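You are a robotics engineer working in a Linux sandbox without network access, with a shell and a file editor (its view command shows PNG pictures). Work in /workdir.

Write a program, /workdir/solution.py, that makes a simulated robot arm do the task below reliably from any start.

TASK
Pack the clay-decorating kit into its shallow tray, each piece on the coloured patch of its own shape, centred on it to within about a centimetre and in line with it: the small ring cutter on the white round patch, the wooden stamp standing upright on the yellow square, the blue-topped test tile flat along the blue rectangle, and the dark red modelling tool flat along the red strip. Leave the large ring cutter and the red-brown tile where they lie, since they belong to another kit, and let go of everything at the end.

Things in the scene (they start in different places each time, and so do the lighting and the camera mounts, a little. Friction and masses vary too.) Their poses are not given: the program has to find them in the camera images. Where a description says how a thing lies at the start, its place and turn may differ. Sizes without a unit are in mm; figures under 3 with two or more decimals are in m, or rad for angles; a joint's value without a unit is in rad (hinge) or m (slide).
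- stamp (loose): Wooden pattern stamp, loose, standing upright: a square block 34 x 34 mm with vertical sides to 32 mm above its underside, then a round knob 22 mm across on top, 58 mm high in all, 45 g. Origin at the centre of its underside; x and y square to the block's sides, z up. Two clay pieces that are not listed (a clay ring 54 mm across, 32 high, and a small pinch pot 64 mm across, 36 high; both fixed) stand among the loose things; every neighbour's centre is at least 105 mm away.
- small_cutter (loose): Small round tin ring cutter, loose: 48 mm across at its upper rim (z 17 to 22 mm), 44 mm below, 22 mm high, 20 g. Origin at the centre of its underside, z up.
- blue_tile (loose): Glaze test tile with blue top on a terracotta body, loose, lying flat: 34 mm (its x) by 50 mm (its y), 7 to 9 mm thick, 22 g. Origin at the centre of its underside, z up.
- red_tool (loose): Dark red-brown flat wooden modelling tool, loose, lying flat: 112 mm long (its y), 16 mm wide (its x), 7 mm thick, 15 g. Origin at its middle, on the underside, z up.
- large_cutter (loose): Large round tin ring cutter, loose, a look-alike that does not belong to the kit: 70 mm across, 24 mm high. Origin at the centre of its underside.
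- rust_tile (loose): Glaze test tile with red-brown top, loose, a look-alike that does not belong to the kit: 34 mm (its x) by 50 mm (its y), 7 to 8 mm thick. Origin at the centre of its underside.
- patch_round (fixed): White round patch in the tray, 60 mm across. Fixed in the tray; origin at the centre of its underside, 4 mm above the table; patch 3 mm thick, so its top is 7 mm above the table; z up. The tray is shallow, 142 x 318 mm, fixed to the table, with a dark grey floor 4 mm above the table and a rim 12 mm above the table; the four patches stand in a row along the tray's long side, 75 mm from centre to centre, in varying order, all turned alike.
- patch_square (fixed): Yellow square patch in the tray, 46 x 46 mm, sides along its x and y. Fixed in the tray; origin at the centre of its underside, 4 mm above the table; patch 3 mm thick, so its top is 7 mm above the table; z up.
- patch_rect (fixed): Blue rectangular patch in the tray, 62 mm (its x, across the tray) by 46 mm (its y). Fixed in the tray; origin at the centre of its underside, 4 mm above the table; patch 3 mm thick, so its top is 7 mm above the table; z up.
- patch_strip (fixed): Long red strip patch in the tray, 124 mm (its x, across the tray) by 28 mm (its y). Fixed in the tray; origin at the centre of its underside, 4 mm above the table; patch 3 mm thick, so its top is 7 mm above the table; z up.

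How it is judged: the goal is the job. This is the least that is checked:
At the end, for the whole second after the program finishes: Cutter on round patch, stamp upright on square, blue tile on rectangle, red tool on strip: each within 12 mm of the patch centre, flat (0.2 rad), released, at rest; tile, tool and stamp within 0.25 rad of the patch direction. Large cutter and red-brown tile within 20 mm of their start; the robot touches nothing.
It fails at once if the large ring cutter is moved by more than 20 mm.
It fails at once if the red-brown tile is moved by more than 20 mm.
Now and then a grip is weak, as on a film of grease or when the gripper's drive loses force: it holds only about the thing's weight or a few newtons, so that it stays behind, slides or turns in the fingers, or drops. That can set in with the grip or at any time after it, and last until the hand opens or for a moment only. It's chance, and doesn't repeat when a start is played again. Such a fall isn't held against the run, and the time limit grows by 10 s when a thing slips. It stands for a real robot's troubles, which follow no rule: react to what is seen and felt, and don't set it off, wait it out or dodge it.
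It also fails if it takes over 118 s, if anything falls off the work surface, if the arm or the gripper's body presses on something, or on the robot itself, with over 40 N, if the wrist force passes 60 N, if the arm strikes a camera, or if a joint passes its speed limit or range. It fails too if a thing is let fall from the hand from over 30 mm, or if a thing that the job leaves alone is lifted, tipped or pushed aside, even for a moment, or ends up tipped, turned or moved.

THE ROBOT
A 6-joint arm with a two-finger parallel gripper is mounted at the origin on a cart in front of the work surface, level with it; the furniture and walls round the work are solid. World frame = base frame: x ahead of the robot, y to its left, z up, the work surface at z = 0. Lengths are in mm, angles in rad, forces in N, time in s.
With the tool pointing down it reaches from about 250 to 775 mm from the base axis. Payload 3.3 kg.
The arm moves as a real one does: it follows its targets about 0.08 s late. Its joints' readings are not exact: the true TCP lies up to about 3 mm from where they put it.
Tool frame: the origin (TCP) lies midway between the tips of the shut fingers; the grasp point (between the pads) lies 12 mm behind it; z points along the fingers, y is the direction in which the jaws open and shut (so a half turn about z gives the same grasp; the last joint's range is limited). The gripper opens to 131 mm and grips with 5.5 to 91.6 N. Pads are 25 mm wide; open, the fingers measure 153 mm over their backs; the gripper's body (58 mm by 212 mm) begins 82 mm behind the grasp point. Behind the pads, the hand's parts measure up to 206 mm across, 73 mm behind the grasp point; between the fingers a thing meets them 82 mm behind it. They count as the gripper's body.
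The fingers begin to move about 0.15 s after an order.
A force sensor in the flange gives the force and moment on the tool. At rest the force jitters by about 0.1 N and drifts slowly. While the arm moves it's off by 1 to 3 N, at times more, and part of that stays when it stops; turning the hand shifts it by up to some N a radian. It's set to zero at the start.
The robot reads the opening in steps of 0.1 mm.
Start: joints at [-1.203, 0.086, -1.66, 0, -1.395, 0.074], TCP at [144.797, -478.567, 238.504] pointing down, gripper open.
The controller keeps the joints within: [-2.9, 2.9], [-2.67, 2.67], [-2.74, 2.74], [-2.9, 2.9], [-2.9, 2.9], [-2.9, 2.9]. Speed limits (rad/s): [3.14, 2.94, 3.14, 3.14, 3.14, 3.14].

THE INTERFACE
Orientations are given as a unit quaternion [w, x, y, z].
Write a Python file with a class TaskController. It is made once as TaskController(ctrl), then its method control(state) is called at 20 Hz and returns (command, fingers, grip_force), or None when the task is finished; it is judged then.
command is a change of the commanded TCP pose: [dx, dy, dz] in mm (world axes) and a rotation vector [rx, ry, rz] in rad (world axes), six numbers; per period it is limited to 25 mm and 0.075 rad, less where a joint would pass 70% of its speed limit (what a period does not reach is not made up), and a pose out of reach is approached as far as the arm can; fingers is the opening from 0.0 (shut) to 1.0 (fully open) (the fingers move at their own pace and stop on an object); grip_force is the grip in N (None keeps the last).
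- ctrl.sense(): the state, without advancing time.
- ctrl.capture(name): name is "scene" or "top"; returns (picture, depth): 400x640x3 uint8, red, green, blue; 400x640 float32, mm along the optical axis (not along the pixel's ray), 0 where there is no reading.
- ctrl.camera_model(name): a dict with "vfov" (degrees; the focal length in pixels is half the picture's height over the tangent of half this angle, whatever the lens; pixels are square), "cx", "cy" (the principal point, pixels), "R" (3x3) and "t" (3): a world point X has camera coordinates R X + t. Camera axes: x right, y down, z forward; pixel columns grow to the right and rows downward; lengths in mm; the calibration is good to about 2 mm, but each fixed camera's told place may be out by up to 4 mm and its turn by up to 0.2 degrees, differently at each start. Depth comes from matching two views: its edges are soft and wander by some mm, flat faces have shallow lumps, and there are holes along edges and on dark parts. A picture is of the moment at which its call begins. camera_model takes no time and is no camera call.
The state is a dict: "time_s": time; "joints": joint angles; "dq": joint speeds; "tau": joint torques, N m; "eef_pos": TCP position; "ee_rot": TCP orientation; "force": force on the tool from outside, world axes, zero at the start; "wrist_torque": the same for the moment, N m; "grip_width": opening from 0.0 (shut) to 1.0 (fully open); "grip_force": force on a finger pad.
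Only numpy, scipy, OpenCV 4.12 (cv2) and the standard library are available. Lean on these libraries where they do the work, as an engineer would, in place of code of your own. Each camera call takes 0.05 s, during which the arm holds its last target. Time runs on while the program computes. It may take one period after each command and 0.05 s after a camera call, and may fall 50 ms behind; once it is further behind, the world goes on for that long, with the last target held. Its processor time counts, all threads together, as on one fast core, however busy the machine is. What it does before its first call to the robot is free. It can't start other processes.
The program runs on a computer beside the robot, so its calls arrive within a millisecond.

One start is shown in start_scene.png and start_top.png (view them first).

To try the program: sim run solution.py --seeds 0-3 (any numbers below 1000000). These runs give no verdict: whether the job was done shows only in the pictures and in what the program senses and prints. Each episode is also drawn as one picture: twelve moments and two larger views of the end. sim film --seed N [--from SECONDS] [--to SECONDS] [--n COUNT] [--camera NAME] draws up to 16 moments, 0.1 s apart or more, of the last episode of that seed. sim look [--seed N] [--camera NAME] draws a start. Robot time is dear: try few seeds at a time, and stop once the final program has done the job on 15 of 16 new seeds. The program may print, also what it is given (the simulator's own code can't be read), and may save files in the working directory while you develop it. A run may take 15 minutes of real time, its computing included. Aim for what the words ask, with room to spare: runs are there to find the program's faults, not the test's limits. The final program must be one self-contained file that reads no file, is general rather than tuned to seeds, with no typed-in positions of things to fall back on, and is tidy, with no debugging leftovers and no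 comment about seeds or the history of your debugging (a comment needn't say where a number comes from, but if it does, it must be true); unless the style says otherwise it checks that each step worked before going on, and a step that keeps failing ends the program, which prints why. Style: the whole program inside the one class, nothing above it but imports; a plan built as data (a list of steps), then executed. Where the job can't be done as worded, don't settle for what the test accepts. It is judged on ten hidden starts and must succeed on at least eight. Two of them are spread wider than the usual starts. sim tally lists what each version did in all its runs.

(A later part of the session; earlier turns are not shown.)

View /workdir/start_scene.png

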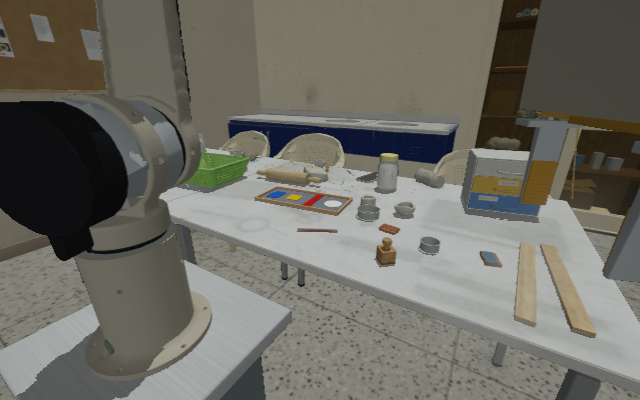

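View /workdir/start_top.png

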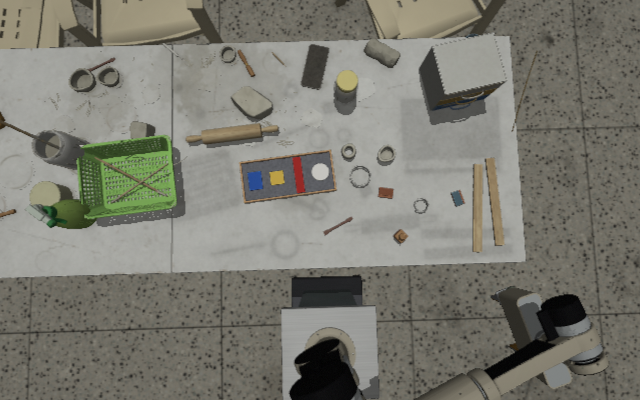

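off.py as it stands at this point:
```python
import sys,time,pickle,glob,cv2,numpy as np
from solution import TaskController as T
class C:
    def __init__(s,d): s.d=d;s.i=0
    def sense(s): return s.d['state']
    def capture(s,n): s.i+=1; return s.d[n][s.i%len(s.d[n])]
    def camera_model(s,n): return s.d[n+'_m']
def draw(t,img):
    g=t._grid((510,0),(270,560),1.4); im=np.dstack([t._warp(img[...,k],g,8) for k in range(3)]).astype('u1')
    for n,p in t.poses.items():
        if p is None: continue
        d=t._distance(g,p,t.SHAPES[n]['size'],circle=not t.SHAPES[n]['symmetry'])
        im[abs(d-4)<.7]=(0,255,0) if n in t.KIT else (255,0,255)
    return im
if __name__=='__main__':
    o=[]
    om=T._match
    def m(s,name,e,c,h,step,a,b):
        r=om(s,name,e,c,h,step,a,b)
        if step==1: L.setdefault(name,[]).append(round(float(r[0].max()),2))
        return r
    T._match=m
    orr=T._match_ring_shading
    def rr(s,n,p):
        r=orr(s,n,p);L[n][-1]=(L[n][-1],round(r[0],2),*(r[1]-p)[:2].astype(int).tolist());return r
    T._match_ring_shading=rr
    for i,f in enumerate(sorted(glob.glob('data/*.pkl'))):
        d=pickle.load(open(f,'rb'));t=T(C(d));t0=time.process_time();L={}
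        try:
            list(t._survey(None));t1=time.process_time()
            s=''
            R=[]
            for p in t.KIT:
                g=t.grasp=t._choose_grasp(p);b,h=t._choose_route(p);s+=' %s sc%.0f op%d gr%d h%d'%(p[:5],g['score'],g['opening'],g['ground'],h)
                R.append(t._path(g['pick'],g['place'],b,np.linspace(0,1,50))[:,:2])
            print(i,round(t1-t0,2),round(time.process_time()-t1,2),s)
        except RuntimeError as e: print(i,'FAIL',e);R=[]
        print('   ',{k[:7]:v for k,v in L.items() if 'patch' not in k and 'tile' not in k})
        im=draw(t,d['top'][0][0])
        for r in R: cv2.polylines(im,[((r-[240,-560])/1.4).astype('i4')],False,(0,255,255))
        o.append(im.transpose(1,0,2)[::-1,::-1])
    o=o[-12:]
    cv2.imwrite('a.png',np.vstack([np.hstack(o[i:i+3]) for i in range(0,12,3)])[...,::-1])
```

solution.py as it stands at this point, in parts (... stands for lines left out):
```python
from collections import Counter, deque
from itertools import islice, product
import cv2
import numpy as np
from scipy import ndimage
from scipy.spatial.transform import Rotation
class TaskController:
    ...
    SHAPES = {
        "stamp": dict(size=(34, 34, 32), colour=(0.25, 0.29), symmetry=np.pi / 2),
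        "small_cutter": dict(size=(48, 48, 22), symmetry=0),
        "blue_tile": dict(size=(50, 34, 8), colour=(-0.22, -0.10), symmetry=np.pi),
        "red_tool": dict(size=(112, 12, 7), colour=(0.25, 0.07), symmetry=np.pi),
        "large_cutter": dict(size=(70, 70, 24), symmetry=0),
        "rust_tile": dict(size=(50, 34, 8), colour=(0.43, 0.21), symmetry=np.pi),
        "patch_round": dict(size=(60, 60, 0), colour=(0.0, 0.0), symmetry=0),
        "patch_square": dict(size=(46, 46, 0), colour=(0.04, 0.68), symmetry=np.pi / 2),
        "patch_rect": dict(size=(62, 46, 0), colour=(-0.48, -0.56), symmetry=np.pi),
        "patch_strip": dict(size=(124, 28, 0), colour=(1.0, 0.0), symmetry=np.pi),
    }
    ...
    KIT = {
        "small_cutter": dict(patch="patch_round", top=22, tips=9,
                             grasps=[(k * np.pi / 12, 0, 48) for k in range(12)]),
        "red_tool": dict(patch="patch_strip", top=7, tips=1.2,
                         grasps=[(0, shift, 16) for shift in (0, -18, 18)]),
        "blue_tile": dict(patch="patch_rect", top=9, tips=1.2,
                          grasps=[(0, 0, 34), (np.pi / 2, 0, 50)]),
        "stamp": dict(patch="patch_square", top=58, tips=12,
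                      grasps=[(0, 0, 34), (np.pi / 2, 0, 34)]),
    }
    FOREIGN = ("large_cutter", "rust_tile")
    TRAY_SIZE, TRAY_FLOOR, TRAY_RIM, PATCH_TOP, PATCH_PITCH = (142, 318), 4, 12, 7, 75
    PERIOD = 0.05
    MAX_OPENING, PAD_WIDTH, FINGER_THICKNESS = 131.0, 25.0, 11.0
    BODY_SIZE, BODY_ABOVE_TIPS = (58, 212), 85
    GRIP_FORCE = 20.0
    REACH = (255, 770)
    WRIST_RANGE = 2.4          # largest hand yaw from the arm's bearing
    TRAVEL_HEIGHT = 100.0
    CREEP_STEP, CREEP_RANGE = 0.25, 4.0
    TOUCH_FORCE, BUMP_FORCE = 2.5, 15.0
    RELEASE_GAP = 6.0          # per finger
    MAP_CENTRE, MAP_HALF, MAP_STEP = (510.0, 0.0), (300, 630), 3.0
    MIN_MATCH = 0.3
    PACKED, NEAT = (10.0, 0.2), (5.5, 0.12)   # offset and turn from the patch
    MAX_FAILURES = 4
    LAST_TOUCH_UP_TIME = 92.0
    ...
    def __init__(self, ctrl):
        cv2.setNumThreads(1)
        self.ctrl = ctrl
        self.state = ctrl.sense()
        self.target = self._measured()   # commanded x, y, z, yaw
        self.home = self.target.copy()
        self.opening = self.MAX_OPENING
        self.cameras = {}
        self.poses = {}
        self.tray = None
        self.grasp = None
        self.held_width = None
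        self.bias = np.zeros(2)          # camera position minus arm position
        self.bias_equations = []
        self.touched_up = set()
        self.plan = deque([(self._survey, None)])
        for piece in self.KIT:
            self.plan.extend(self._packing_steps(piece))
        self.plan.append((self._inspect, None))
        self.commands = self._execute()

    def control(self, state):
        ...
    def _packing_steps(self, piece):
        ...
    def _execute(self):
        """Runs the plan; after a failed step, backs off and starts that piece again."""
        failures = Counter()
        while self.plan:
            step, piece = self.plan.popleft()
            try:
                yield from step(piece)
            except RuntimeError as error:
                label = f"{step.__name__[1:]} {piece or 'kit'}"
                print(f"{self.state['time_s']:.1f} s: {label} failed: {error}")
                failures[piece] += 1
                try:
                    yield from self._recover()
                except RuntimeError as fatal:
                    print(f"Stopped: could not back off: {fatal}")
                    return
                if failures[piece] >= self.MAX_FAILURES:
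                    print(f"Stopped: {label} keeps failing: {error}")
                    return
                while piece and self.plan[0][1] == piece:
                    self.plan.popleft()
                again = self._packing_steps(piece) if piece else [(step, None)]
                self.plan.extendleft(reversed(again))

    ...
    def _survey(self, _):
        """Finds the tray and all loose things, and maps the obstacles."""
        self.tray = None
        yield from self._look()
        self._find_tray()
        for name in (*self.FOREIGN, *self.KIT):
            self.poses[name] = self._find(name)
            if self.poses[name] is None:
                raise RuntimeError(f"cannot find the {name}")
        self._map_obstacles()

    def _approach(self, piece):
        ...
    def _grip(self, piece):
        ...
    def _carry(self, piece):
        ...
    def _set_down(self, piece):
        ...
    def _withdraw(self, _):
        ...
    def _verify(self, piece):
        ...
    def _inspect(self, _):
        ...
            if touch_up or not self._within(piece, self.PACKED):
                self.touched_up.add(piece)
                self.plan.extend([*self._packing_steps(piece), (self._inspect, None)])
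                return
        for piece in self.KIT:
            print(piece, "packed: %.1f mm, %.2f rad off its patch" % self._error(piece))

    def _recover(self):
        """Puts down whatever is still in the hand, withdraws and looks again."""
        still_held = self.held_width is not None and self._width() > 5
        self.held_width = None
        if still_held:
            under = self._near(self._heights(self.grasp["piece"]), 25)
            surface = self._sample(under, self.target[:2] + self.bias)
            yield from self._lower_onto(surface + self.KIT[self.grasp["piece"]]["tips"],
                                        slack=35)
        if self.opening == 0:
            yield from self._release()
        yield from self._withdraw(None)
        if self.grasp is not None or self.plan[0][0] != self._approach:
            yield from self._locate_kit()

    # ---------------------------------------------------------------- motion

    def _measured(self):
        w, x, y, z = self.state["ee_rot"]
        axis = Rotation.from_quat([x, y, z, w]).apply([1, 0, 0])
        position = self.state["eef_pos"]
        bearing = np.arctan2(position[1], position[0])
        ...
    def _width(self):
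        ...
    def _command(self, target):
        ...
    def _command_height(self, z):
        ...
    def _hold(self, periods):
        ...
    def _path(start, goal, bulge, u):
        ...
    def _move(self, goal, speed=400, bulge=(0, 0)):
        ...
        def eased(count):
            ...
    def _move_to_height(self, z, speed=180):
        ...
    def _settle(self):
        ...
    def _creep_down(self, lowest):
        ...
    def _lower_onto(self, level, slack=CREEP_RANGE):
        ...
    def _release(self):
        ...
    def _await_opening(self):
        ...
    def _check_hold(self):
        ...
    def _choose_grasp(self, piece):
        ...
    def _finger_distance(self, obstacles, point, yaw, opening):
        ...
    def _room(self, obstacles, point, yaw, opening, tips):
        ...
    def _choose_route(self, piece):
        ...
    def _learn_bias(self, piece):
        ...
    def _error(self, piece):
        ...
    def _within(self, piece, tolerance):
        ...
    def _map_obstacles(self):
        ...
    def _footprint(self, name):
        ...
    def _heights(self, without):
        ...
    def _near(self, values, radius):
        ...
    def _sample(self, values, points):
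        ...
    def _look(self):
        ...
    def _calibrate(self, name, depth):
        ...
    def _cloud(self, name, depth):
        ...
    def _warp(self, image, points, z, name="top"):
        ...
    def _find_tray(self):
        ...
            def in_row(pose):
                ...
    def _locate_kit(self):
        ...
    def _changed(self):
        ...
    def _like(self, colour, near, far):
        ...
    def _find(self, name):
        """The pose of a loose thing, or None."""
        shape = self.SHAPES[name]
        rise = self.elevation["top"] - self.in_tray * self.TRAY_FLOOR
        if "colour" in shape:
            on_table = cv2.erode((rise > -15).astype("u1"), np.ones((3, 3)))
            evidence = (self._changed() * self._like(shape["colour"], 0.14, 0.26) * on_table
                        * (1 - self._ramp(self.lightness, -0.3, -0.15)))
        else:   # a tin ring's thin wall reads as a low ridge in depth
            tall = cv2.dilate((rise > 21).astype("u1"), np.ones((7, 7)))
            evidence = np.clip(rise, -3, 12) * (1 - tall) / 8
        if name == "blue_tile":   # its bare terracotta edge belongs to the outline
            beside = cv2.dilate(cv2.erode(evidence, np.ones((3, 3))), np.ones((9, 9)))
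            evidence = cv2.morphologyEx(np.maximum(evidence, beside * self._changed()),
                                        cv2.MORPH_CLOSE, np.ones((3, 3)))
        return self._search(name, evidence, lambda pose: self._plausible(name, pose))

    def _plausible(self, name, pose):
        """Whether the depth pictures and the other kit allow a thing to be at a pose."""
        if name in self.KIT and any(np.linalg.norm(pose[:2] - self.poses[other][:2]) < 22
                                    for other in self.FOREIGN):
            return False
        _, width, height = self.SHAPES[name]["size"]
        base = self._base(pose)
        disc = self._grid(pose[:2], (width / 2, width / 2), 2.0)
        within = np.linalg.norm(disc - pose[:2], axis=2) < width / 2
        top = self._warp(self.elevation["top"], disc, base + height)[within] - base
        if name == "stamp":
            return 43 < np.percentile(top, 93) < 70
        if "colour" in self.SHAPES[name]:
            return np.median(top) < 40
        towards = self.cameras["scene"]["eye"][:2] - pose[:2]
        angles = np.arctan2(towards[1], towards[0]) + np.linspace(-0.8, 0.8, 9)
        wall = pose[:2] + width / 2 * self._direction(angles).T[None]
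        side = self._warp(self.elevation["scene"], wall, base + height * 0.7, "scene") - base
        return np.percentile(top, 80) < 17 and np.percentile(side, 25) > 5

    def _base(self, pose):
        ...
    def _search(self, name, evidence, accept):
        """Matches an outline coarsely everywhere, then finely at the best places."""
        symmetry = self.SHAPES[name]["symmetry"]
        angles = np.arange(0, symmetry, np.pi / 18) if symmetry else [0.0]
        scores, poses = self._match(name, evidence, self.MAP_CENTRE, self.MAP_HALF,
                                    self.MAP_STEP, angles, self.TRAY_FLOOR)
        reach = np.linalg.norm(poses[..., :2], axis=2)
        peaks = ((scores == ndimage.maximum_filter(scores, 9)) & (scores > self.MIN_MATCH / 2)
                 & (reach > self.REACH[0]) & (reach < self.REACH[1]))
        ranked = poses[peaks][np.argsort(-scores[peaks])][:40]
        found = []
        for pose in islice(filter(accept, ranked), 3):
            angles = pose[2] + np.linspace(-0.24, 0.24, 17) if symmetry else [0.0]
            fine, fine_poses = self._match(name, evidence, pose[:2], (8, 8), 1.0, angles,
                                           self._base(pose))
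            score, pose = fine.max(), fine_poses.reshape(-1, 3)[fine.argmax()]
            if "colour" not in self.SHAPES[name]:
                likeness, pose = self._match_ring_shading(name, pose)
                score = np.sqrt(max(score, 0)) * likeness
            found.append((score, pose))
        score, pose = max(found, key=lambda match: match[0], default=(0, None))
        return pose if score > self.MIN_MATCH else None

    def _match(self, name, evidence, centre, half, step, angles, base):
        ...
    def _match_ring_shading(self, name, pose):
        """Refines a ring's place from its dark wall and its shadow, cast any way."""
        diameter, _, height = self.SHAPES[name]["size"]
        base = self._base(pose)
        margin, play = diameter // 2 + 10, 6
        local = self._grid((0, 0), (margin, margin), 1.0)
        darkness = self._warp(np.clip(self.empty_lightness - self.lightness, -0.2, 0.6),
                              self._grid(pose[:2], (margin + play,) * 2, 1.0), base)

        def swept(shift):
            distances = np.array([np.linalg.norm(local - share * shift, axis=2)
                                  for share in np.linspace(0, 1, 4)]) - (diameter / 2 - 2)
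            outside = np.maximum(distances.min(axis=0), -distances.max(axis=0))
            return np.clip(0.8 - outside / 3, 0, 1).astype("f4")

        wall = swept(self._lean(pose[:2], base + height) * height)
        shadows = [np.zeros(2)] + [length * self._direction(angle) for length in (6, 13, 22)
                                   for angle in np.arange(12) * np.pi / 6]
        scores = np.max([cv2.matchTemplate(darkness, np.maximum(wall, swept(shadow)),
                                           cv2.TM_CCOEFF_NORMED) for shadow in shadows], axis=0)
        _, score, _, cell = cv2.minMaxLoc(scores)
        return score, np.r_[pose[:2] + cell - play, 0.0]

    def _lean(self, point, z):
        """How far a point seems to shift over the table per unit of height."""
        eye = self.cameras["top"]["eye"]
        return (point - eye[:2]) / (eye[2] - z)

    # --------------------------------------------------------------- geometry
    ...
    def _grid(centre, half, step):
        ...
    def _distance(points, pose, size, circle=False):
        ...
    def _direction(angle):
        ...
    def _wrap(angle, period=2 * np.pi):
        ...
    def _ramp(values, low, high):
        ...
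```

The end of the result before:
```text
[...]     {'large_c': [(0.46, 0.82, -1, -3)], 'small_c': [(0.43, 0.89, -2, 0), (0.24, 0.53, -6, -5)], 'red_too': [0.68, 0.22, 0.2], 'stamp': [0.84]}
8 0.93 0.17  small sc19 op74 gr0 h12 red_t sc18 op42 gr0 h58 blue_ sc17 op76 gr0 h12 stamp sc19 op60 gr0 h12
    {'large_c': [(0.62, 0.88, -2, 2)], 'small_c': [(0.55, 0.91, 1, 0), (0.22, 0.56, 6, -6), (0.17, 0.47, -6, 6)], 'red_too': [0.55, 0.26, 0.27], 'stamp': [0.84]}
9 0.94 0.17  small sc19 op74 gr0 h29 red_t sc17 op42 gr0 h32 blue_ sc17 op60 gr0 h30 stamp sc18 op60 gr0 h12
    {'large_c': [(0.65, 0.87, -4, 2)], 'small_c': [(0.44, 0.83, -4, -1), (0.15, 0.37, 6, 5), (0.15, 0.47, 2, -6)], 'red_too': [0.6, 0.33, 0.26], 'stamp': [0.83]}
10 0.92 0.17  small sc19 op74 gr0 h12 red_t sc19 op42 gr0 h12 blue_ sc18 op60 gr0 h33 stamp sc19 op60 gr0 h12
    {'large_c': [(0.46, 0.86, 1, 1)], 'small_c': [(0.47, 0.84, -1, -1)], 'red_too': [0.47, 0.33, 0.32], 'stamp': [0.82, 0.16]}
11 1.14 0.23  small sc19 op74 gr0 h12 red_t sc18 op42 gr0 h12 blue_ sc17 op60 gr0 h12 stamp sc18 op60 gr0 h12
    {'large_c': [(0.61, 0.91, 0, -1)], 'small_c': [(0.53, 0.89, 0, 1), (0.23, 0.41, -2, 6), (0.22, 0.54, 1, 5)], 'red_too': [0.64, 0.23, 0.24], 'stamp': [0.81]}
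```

```bash
cd /workdir; cat > ed.py <<'E'
s=open('solution.py').read()
s=s.replace('''        for name in (*self.FOREIGN, *self.KIT):
            self.poses[name] = self._find(name)
            if self.poses[name] is None:
                raise RuntimeError(f"cannot find the {name}")
''','''        for name in ("stamp", *self.FOREIGN, "small_cutter", "red_tool", "blue_tile"):
            self.poses[name] = self._find(name)
            if self.poses[name] is None:
                raise RuntimeError(f"cannot find the {name}")
            if name == "stamp":
                self.shadow_heading = self._shadow_heading(self.poses[name])
''')
s=s.replace('''        self.tray = None
        yield from self._look()''','''        self.tray, self.poses = None, {}
        yield from self._look()''')
s=s.replace("for other in self.FOREIGN):","for other in self.FOREIGN if other in self.poses):")
s=s.replace("diameter // 2 + 10, 6","diameter // 2 + 10, 9")
s=s.replace("its shadow, cast any way.","its shadow.")
s=s.replace('''        shadows = [np.zeros(2)] + [length * self._direction(angle) for length in (6, 13, 22)
                                   for angle in np.arange(12) * np.pi / 6]
''','''        shadows = [length * self._direction(self.shadow_heading + swing)
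                   for length in (1, 5, 10, 16, 24) for swing in (-0.7, -0.35, 0, 0.35, 0.7)]
''')
s=s.replace("np.sqrt(max(score, 0)) * likeness","np.sqrt(max(score, 0)) * max(likeness, 0) ** 2")
s=s.replace('''    def _lean(self''','''    def _shadow_heading(self, stamp):
        """The direction in which shadows fall, from the shade round the stamp."""
        points = self._grid(stamp[:2], (50, 50), 2.0)
        bare = 1 - cv2.dilate(self._changed(), np.ones((3, 3)))
        shade = self._warp(bare * self._ramp(-self.lightness, 0.25, 0.45), points, 0)
        offsets = points - stamp[:2]
        x, y = np.tensordot(shade * (np.linalg.norm(offsets, axis=2) < 50), offsets)
        return np.arctan2(y, x)

    def _lean(self''')
open('solution.py','w').write(s)
s=open('off.py').read()
s=s.replace("    return im\n","    cv2.arrowedLine(im,(60,60),tuple((60+50*t._direction(t.shadow_heading)).astype(int).tolist()),(255,0,0),2)\n    return im\n").replace("        for r in R: cv2.poly","        for r in []: cv2.poly")
s=s.replace("round(float(r[0].max()),2))","round(float(r[0].max()),2) if name!='red_tool' else (round(float(r[0].max()),2),int(c[0]),int(c[1])))")
open('off.py','w').write(s)
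E
python3 ed.py; OMP_NUM_THREADS=1 python3 off.py | grep large; sim run solution.py --seeds 0-1
```

View /workdir/a.png

```text
    {'stamp': [0.84], 'large_c': [(0.57, 0.91, 0, 1)], 'small_c': [(0.42, 0.82, -3, 0), (0.27, 0.57, -1, 7), (0.23, 0.51, -1, 9)], 'red_too': [(0.52, 642, -312), (0.27, 468, -510), (0.29, 396, -576)]}
    {'stamp': [0.82], 'large_c': [(0.44, 0.82, -1, 3)], 'small_c': [(0.53, 0.86, -2, 1), (0.17, 0.39, -9, 9), (0.21, 0.3, 9, 9)], 'red_too': [(0.56, 543, -48), (0.28, 471, -507), (0.33, 420, -504)]}
    {'stamp': [0.81], 'large_c': [(0.55, 0.86, -1, 1)], 'small_c': [(0.5, 0.86, 1, 1), (0.2, 0.73, 0, 9), (0.2, 0.37, 5, -8)], 'red_too': [(0.54, 582, -321), (0.28, 477, -510), (0.23, 567, -516)]}
    {'stamp': [0.83], 'large_c': [(0.56, 0.91, -5, -5), (0.16, 0.46, -2, 1)], 'small_c': [(0.39, 0.91, 1, -4), (0.21, 0.38, 9, -9), (0.18, 0.59, 7, 0)], 'red_too': [(0.56, 447, -324), (0.26, 510, -513), (0.24, 477, -513)]}
    {'stamp': [0.84], 'large_c': [(0.5, 0.84, -5, 1)], 'small_c': [(0.53, 0.86, -3, -2), (0.21, 0.38, -9, 6), (0.2, 0.16, -3, 9)], 'red_too': [(0.63, 348, -345)]}
    {'stamp': [0.85, 0.29], 'large_c': [(0.55, 0.84, -2, -2)], 'small_c': [(0.38, 0.82, -3, 3), (0.18, 0.52, -9, 7)], 'red_too': [(0.68, 441, -246), (0.18, 381, -498), (0.17, 525, -159)]}
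    {'stamp': [0.77, 0.21], 'large_c': [(0.59, 0.88, -2, 0)], 'small_c': [(0.44, 0.85, -2, -1), (0.37, 0.71, 9, 0), (0.24, 0.39, 8, 9)], 'red_too': [(0.51, 540, -285), (0.23, 732, -108), (0.2, 348, -297)]}
    {'stamp': [0.84], 'large_c': [(0.46, 0.77, -3, -2)], 'small_c': [(0.43, 0.89, -2, 0), (0.24, 0.45, -9, -3)], 'red_too': [(0.68, 585, -51), (0.22, 477, -510), (0.2, 516, -513)]}
    {'stamp': [0.84], 'large_c': [(0.62, 0.89, -2, 2)], 'small_c': [(0.55, 0.92, 1, 0), (0.22, 0.56, -9, -9), (0.17, 0.51, -6, 9)], 'red_too': [(0.55, 609, -147), (0.26, 474, -510), (0.27, 507, -513)]}
    {'stamp': [0.83], 'large_c': [(0.65, 0.86, -4, 2)], 'small_c': [(0.44, 0.83, -4, -1), (0.15, 0.39, 9, 8), (0.15, 0.48, 9, -1)], 'red_too': [(0.6, 525, -333), (0.33, 477, -507), (0.26, 510, -510)]}
    {'stamp': [0.82, 0.16], 'large_c': [(0.46, 0.85, 1, 2)], 'small_c': [(0.47, 0.83, -1, 0)], 'red_too': [(0.47, 459, -129), (0.33, 516, -513), (0.32, 474, -510)]}
    {'stamp': [0.81], 'large_c': [(0.61, 0.94, 0, 1)], 'small_c': [(0.53, 0.89, 0, 2), (0.23, 0.44, -1, 9), (0.22, 0.56, 1, 5)], 'red_too': [(0.64, 408, -141), (0.23, 459, -201), (0.24, 471, -510)]}
seed 0: ran (59.94 s, 1.89 s of it while the program computed)
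  peaks (forces smoothed over 0.04 s; joint_speed as a share of its limit): {'wrist_N': 13.51, 'joint_speed': 0.29}
  printed:
    small_cutter packed: 3.0 mm, 0.00 rad off its patch
    red_tool packed: 1.8 mm, 0.01 rad off its patch
    blue_tile packed: 2.3 mm, 0.01 rad off its patch
    stamp packed: 1.1 mm, 0.01 rad off its patch
seed 1: ran (56.88 s, 1.48 s of it while the program computed)
  peaks (forces smoothed over 0.04 s; joint_speed as a share of its limit): {'wrist_N': 17.54, 'joint_speed': 0.38}
  printed:
    small_cutter packed: 4.4 mm, 0.00 rad off its patch
    red_tool packed: 2.9 mm, 0.01 rad off its patch
    blue_tile packed: 1.1 mm, 0.02 rad off its patch
    stamp packed: 3.0 mm, 0.06 rad off its patch
seed 0 drawn, picture: /workdir/pics/film_15_0.png
seed 1 drawn, picture: /workdir/pics/film_15_1.png
2 run
```

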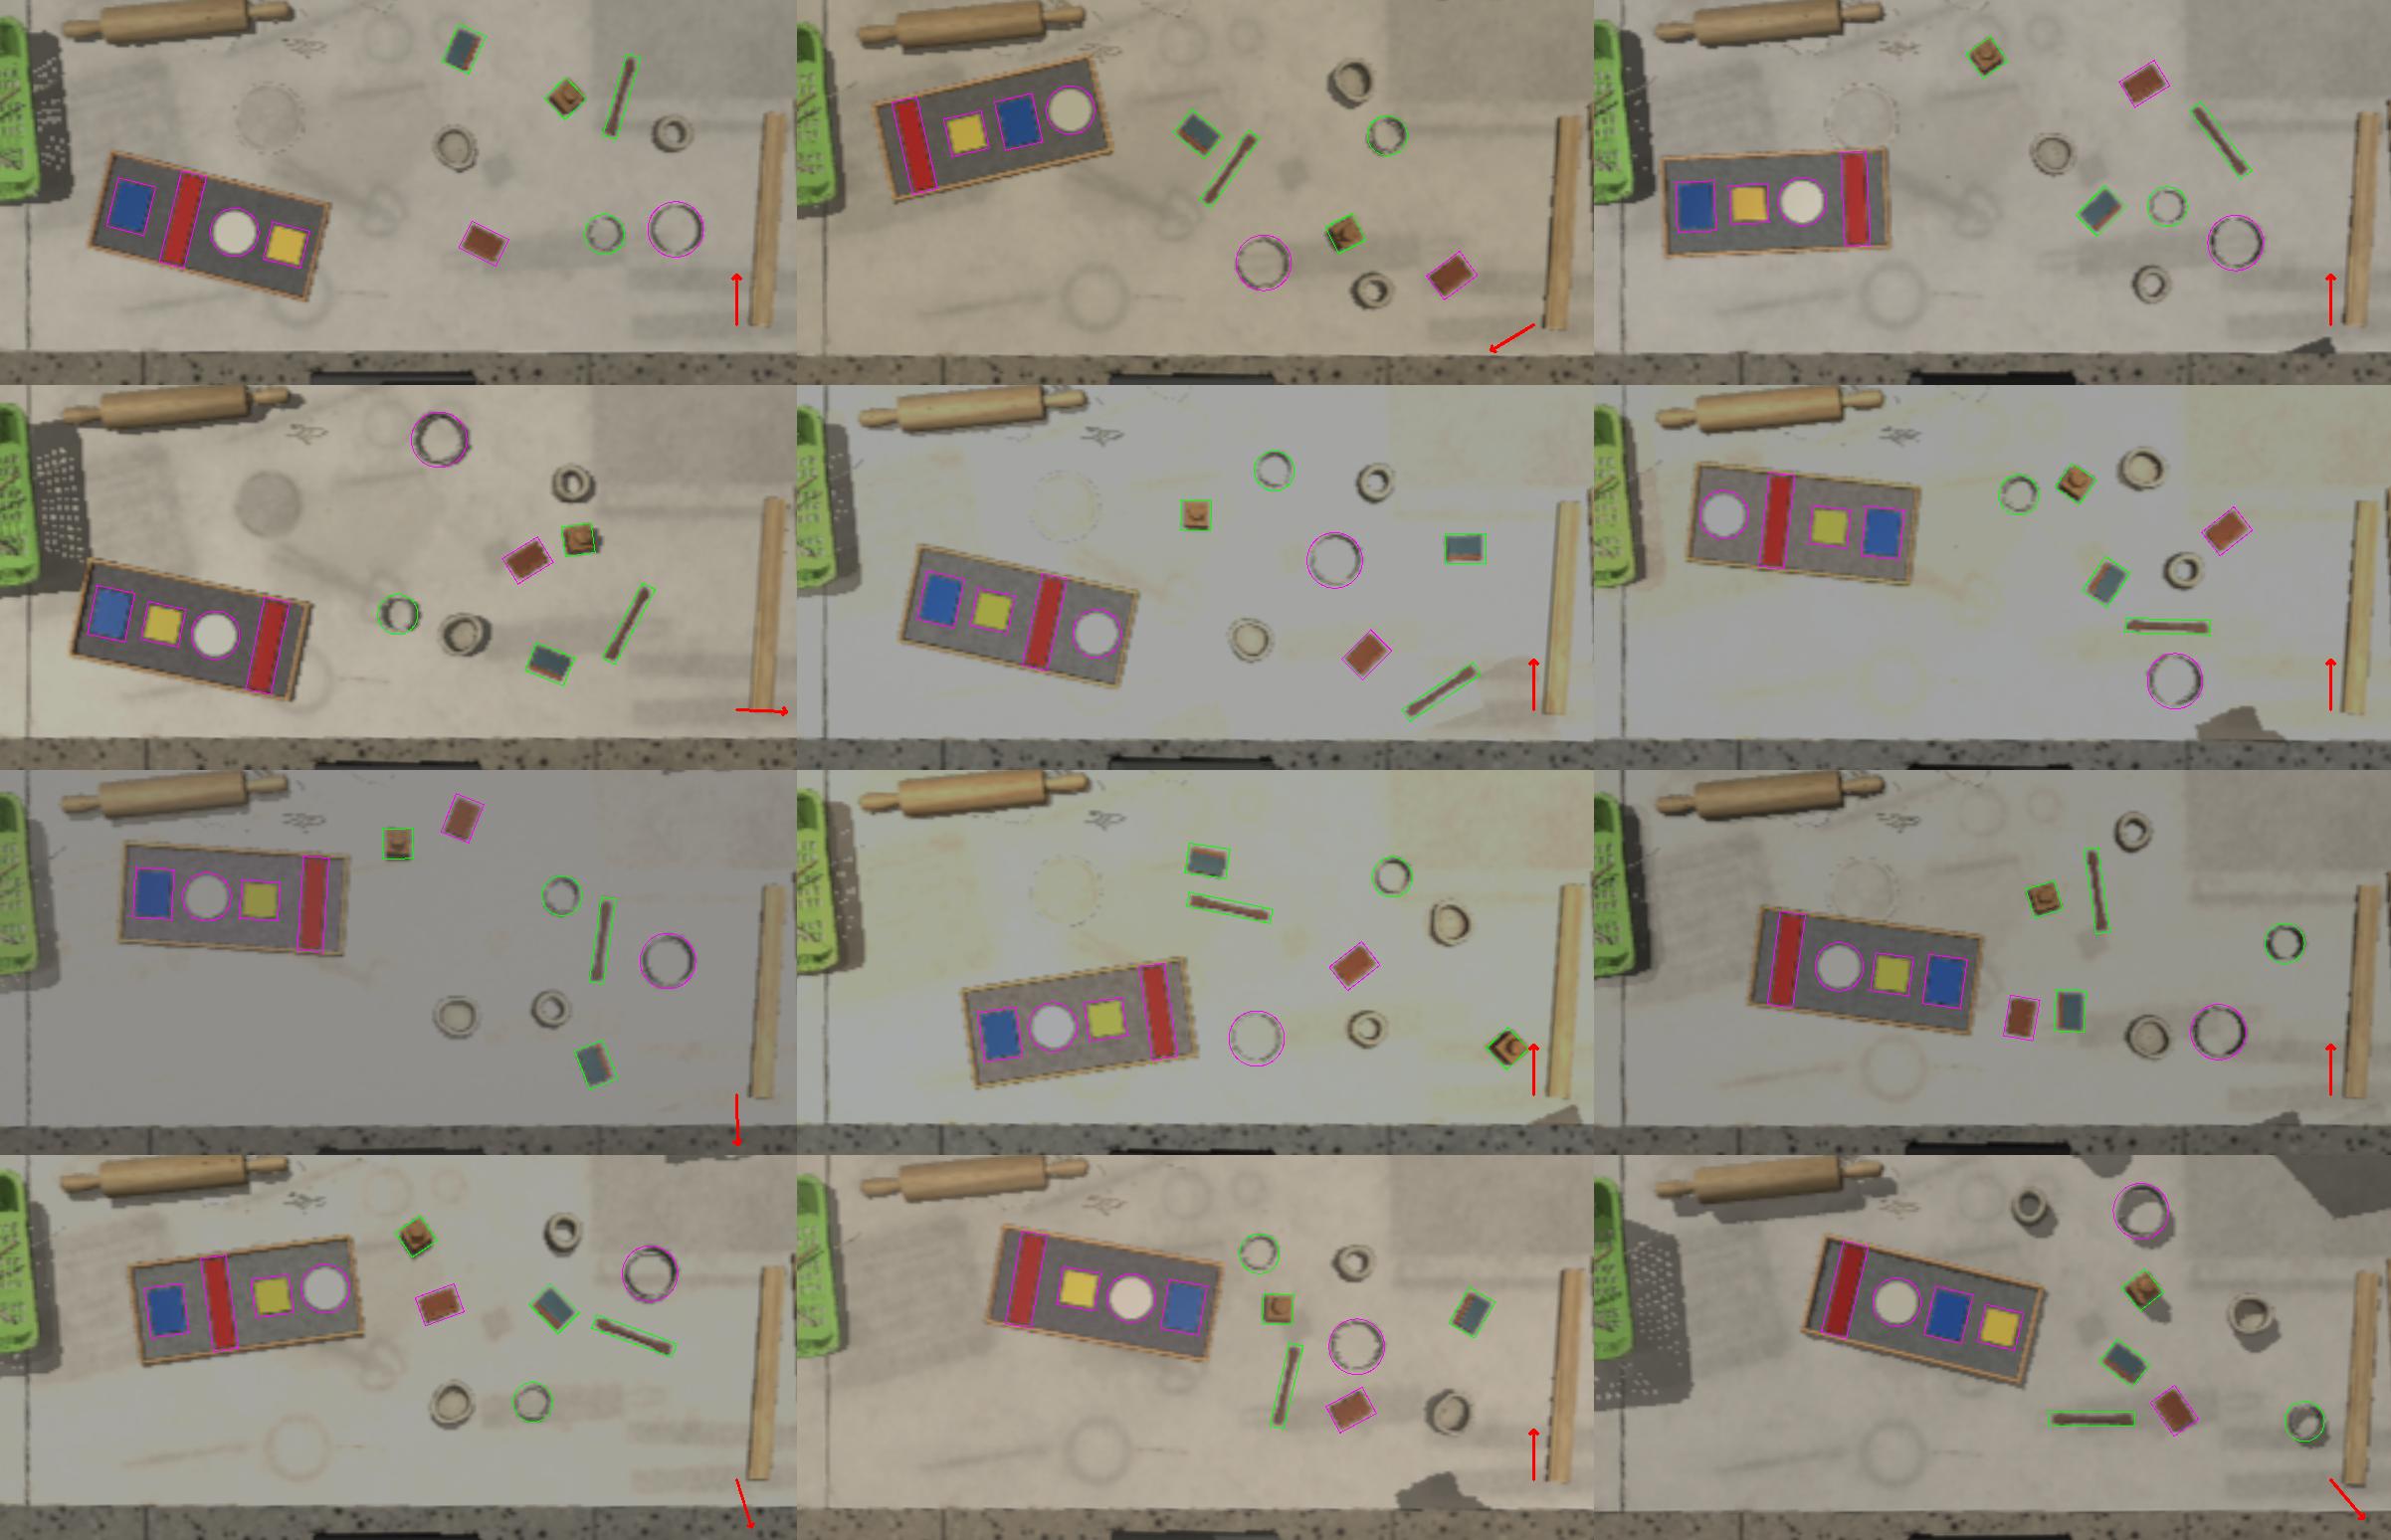

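View /workdir/pics/film_15_1.png

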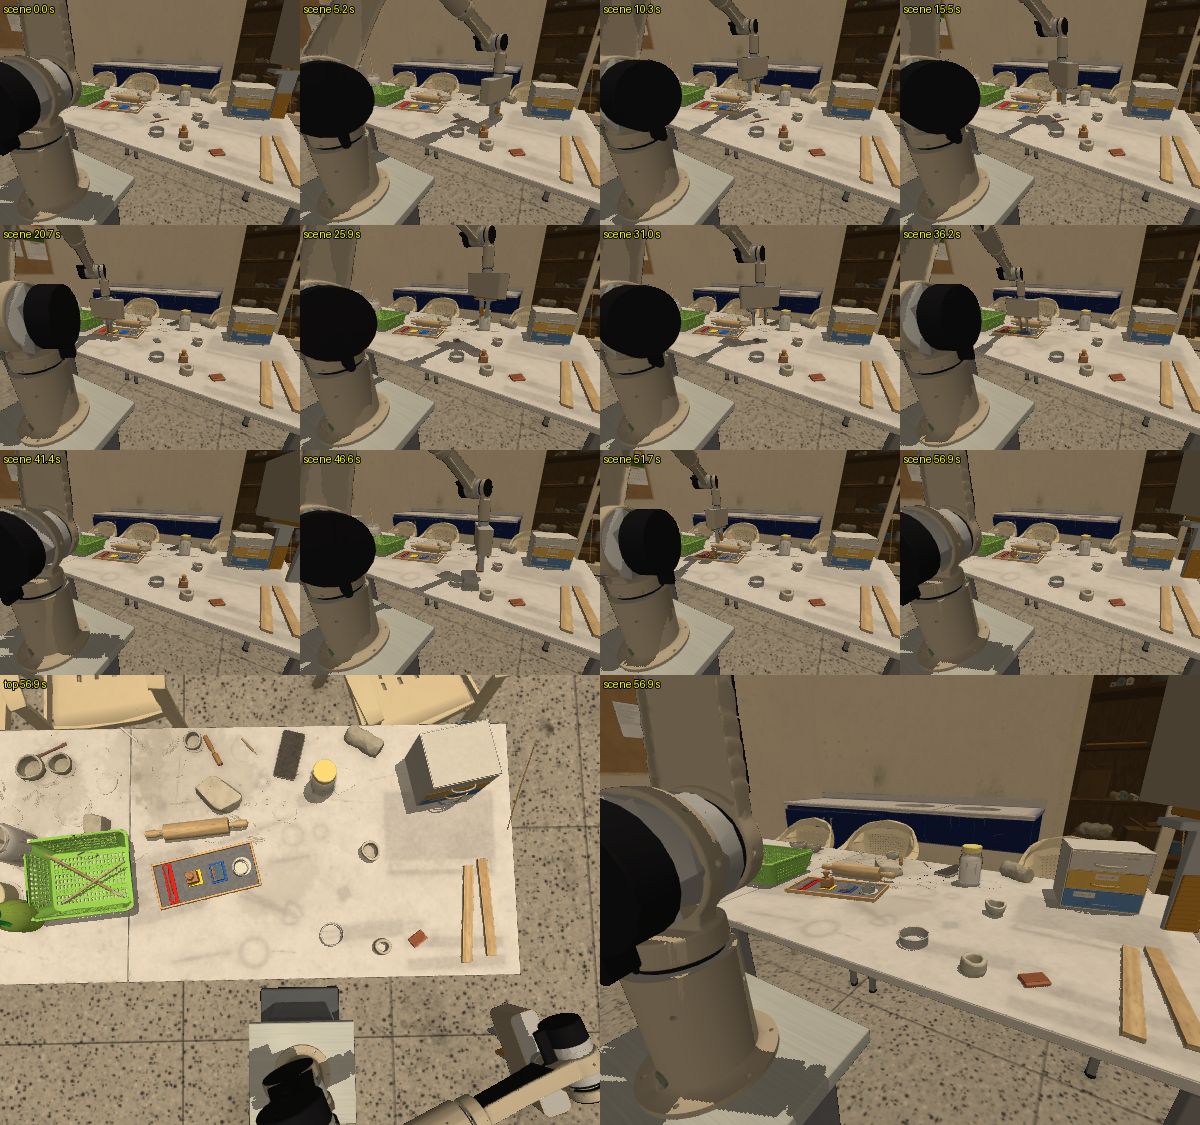

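```bash
cd /workdir; cat > ed.py <<'E'
s=open('solution.py').read()
def rep(a,b):
    global s
    assert a in s,a
    s=s.replace(a,b)
rep("self.shadow_heading = self._shadow_heading(self.poses[name])","self.ring_shadows = self._ring_shadows(self.poses[name])")
rep('''        shadows = [length * self._direction(self.shadow_heading + swing)
                   for length in (1, 5, 10, 16, 24) for swing in (-0.7, -0.35, 0, 0.35, 0.7)]
        scores = np.max([cv2.matchTemplate(darkness, np.maximum(wall, swept(shadow)),
                                           cv2.TM_CCOEFF_NORMED) for shadow in shadows], axis=0)
''','''        scores = np.max([
            cv2.matchTemplate(darkness, np.maximum(wall, swept(shadow)), cv2.TM_CCOEFF_NORMED)
            for shadow in self.ring_shadows], axis=0)
''')
rep('''    def _shadow_heading(self, stamp):
        """The direction in which shadows fall, from the shade round the stamp."""''','''    def _ring_shadows(self, stamp):
        """The shadows that a ring may cast, judging by the shade round the stamp."""''')
rep('''        return np.arctan2(y, x)
''','''        if np.hypot(x, y) < 150:
            return [np.zeros(2), *(5 * self._direction(np.arange(8) * np.pi / 4).T)]
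        return [length * self._direction(np.arctan2(y, x) + swing)
                for length in (1, 5, 10, 16, 24) for swing in (-0.7, -0.35, 0, 0.35, 0.7)]
''')
rep('''            evidence = (self._changed() * self._like(shape["colour"], 0.14, 0.26) * on_table
''','''            hue = self.chroma @ shape["colour"] / np.hypot(*shape["colour"]) / (
                np.linalg.norm(self.chroma, axis=2) + 1e-6)
            evidence = (self._changed() * self._like(shape["colour"], 0.16, 0.3) * on_table
                        * self._ramp(hue, 0.78, 0.9)
''')
a=s.index("    def _recover(self)");b=s.index("    # ---------------------------------------------------------------- motion")
s=s[:a]+'''    def _recover(self, piece):
        """Puts down whatever is still in the hand, withdraws and looks again."""
        still_held = self.held_width is not None and self._width() > 5
        self.held_width = None
        if still_held:
            yield from self._put_aside(piece)
        if self.opening == 0:
            yield from self._release()
        yield from self._withdraw(piece)
        if piece:
            yield from self._locate_kit()

    def _put_aside(self, piece):
        """Lowers a piece that has shifted in the fingers onto the nearest bare table."""
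        taken = self._near(self._heights(piece) + self.keep_off,
                           self.SHAPES[piece]["size"][0] / 2 + 20)
        reach = np.linalg.norm(self.map_points, axis=2)
        free = self.map_points[(taken == 0) & (reach > self.REACH[0] + 30)
                               & (reach < self.REACH[1] - 50)] - self.bias
        spot = free[np.linalg.norm(free - self.target[:2], axis=1).argmin()]
        kit = self.KIT[piece]
        sag = kit["top"] - kit["tips"]
        if np.linalg.norm(spot - self.target[:2]) > 10:
            yield from self._move_to_height(self.target[2] + sag)
            yield from self._move(np.r_[spot, self.target[2:]], speed=200)
        yield from self._lower_onto(kit["tips"], slack=sag + self.CREEP_RANGE)

'''+s[b:]
rep("yield from self._recover()","yield from self._recover(piece)")
open('solution.py','w').write(s)
s=open('off.py').read()
s=s.replace("50*t._direction(t.shadow_heading)","2*t.ring_shadows[-3]")
open('off.py','w').write(s)
E
python3 ed.py; OMP_NUM_THREADS=1 python3 off.py | grep large
cat > tail.py <<'E'


import pickle, time, os
_B=TaskController
class TaskController(_B):
    def __init__(s,ctrl):
        s.id=str(time.time_ns());s.tr=[];s.looks=[];s.raw={}
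        class W:
            sense=ctrl.sense; camera_model=ctrl.camera_model
            def capture(_,n):
                r=ctrl.capture(n); s.raw.setdefault(n,[]).append(r); return r
        super().__init__(W()); s.st0=s.state
    def _look(s):
        s.raw={'state':s.st0}
        yield from super()._look()
        for n in('top','scene'): s.raw[n+'_m']=s.ctrl.camera_model(n)
        s.looks.append(s.raw)
    def _grip(s,p):
        yield from super()._grip(p)
        print('  grip',p,'t %.1f w %.1f f %.1f z %.1f'%(s.state['time_s'],s._width(),s.state['grip_force'],s.state['eef_pos'][2]),'op',s.grasp['opening'],'shift',s.grasp['shift'])
    def _creep_down(s,l):
        r=yield from super()._creep_down(l)
        s.last='touch %s z %.1f (nom %.1f) F %.1f gf %.1f'%(r,s.state['eef_pos'][2],l+4,s.state['force'][2],s.state['grip_force'])
        return r
    def _learn_bias(s,p):
        super()._learn_bias(p); print('   placed',s.last,'err %.1f %.2f'%s._error(p),'bias',s.bias.round(1))
    def control(s,st):
        r=super().control(st)
        s.tr.append(np.r_[st['time_s'],st['eef_pos'],st['force'],s._width(),st['grip_force'],s.opening])
        if r is None: pickle.dump((s.looks,np.array(s.tr)),open('/workdir/logs/%s.pkl'%s.id,'wb'))
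        return r
E
mkdir -p logs; cat solution.py tail.py > dev.py; sim run dev.py --seeds 6-11 | grep -v -e drawn
```

```text
    {'stamp': [0.84], 'large_c': [(0.57, 0.91, 0, 1)], 'small_c': [(0.42, 0.82, -2, 0), (0.27, 0.39, 7, 4), (0.23, 0.31, 9, 8)], 'red_too': [(0.52, 642, -312), (0.23, 729, -111), (0.23, 696, -99)]}
    {'stamp': [0.84], 'large_c': [(0.44, 0.82, -1, 3)], 'small_c': [(0.53, 0.86, -2, 1), (0.17, 0.39, -9, 9), (0.21, 0.3, 9, 9)], 'red_too': [(0.57, 543, -48), (0.26, 564, -18), (0.26, 594, 18)]}
    {'stamp': [0.83], 'large_c': [(0.55, 0.86, -1, 1)], 'small_c': [(0.5, 0.86, 1, 2), (0.2, 0.68, 8, 6), (0.2, 0.15, -9, -9)], 'red_too': [(0.54, 582, -321), (0.24, 483, -171), (0.24, 465, -150)]}
    {'stamp': [0.84], 'large_c': [(0.56, 0.91, -5, -5), (0.16, 0.46, -2, 1)], 'small_c': [(0.39, 0.91, 1, -4), (0.21, 0.38, 9, -9), (0.18, 0.59, 7, 0)], 'red_too': [(0.56, 447, -324), (0.23, 381, -195), (0.23, 369, -228)]}
    {'stamp': [0.85], 'large_c': [(0.5, 0.84, -5, 1)], 'small_c': [(0.53, 0.85, -2, -2), (0.21, 0.25, 8, 5), (0.2, 0.19, 3, 9)], 'red_too': [(0.63, 348, -345), (0.19, 537, -402), (0.19, 537, -369)]}
    {'stamp': [0.85, 0.29], 'large_c': [(0.55, 0.84, 0, -3)], 'small_c': [(0.38, 0.82, -3, 1), (0.18, 0.31, -9, 4)], 'red_too': [(0.68, 441, -246), (0.2, 525, -159), (0.2, 489, -138)]}
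    {'stamp': [0.79, 0.24], 'large_c': [(0.59, 0.88, -2, 0)], 'small_c': [(0.44, 0.85, -2, -1), (0.37, 0.71, 9, 0), (0.24, 0.39, 8, 9)], 'red_too': [(0.51, 540, -285), (0.23, 732, -108), (0.2, 348, -297)]}
    {'stamp': [0.85], 'large_c': [(0.46, 0.82, -1, -3)], 'small_c': [(0.43, 0.89, -2, 0), (0.24, 0.31, -1, 3)], 'red_too': [(0.68, 585, -51), (0.18, 660, -45), (0.18, 669, 6)]}
    {'stamp': [0.85], 'large_c': [(0.62, 0.88, -3, 0)], 'small_c': [(0.55, 0.91, 1, 0), (0.22, 0.32, 1, -9), (0.17, 0.31, -5, 7)], 'red_too': [(0.55, 609, -147), (0.2, 414, -96), (0.2, 417, -96)]}
    {'stamp': [0.84], 'large_c': [(0.65, 0.86, -4, 2)], 'small_c': [(0.44, 0.83, -4, -1), (0.15, 0.39, 9, 7), (0.15, 0.48, 9, -1)], 'red_too': [(0.61, 525, -333), (0.21, 540, -222), (0.21, 558, -207)]}
    {'stamp': [0.84, 0.21], 'large_c': [(0.46, 0.85, 3, 1)], 'small_c': [(0.47, 0.84, 0, -1)], 'red_too': [(0.47, 459, -129), (0.24, 576, -384), (0.24, 555, -372)]}
    {'stamp': [0.82], 'large_c': [(0.61, 0.94, 0, 1)], 'small_c': [(0.53, 0.89, 0, 2), (0.23, 0.44, -1, 9), (0.22, 0.56, 1, 5)], 'red_too': [(0.64, 408, -141), (0.25, 459, -201), (0.24, 489, -165)]}
seed 6: stopped at 0.00 s: the program stopped with an error, or used up its computing time (0.0 s)
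  peaks (forces smoothed over 0.04 s; joint_speed as a share of its limit): {'wrist_N': 0.0, 'joint_speed': 0.0}
  printed:
    Traceback (most recent call last):
      File "/workdir/dev.py", line 799, in __init__
        super().__init__(W()); s.st0=s.state
        ~~~~~~~~~~~~~~~~^^^^^
      File "/workdir/dev.py", line 69, in __init__
        self.state = ctrl.sense()
                     ~~~~~~~~~~^^
    TypeError: make.<locals>.<lambda>() takes 0 positional arguments but 1 was given
seed 7: stopped at 0.00 s: the program stopped with an error, or used up its computing time (0.0 s)
  peaks (forces smoothed over 0.04 s; joint_speed as a share of its limit): {'wrist_N': 0.0, 'joint_speed': 0.0}
  printed:
    Traceback (most recent call last):
      File "/workdir/dev.py", line 799, in __init__
        super().__init__(W()); s.st0=s.state
        ~~~~~~~~~~~~~~~~^^^^^
      File "/workdir/dev.py", line 69, in __init__
        self.state = ctrl.sense()
                     ~~~~~~~~~~^^
    TypeError: make.<locals>.<lambda>() takes 0 positional arguments but 1 was given
seed 8: stopped at 0.00 s: the program stopped with an error, or used up its computing time (0.0 s)
  peaks (forces smoothed over 0.04 s; joint_speed as a share of its limit): {'wrist_N': 0.0, 'joint_speed': 0.0}
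  printed:
    Traceback (most recent call last):
      File "/workdir/dev.py", line 799, in __init__
        super().__init__(W()); s.st0=s.state
        ~~~~~~~~~~~~~~~~^^^^^
      File "/workdir/dev.py", line 69, in __init__
        self.state = ctrl.sense()
                     ~~~~~~~~~~^^
    TypeError: make.<locals>.<lambda>() takes 0 positional arguments but 1 was given
seed 9: stopped at 0.00 s: the program stopped with an error, or used up its computing time (0.0 s)
  peaks (forces smoothed over 0.04 s; joint_speed as a share of its limit): {'wrist_N': 0.0, 'joint_speed': 0.0}
  printed:
    Traceback (most recent call last):
      File "/workdir/dev.py", line 799, in __init__
        super().__init__(W()); s.st0=s.state
        ~~~~~~~~~~~~~~~~^^^^^
      File "/workdir/dev.py", line 69, in __init__
        self.state = ctrl.sense()
                     ~~~~~~~~~~^^
    TypeError: make.<locals>.<lambda>() takes 0 positional arguments but 1 was given
seed 10: stopped at 0.00 s: the program stopped with an error, or used up its computing time (0.0 s)
  peaks (forces smoothed over 0.04 s; joint_speed as a share of its limit): {'wrist_N': 0.0, 'joint_speed': 0.0}
  printed:
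    Traceback (most recent call last):
      File "/workdir/dev.py", line 799, in __init__
        super().__init__(W()); s.st0=s.state
        ~~~~~~~~~~~~~~~~^^^^^
      File "/workdir/dev.py", line 69, in __init__
        self.state = ctrl.sense()
                     ~~~~~~~~~~^^
    TypeError: make.<locals>.<lambda>() takes 0 positional arguments but 1 was given
seed 11: stopped at 0.00 s: the program stopped with an error, or used up its computing time (0.0 s)
  peaks (forces smoothed over 0.04 s; joint_speed as a share of its limit): {'wrist_N': 0.0, 'joint_speed': 0.0}
  printed:
    Traceback (most recent call last):
      File "/workdir/dev.py", line 799, in __init__
        super().__init__(W()); s.st0=s.state
        ~~~~~~~~~~~~~~~~^^^^^
      File "/workdir/dev.py", line 69, in __init__
        self.state = ctrl.sense()
                     ~~~~~~~~~~^^
    TypeError: make.<locals>.<lambda>() takes 0 positional arguments but 1 was given
6 run
```

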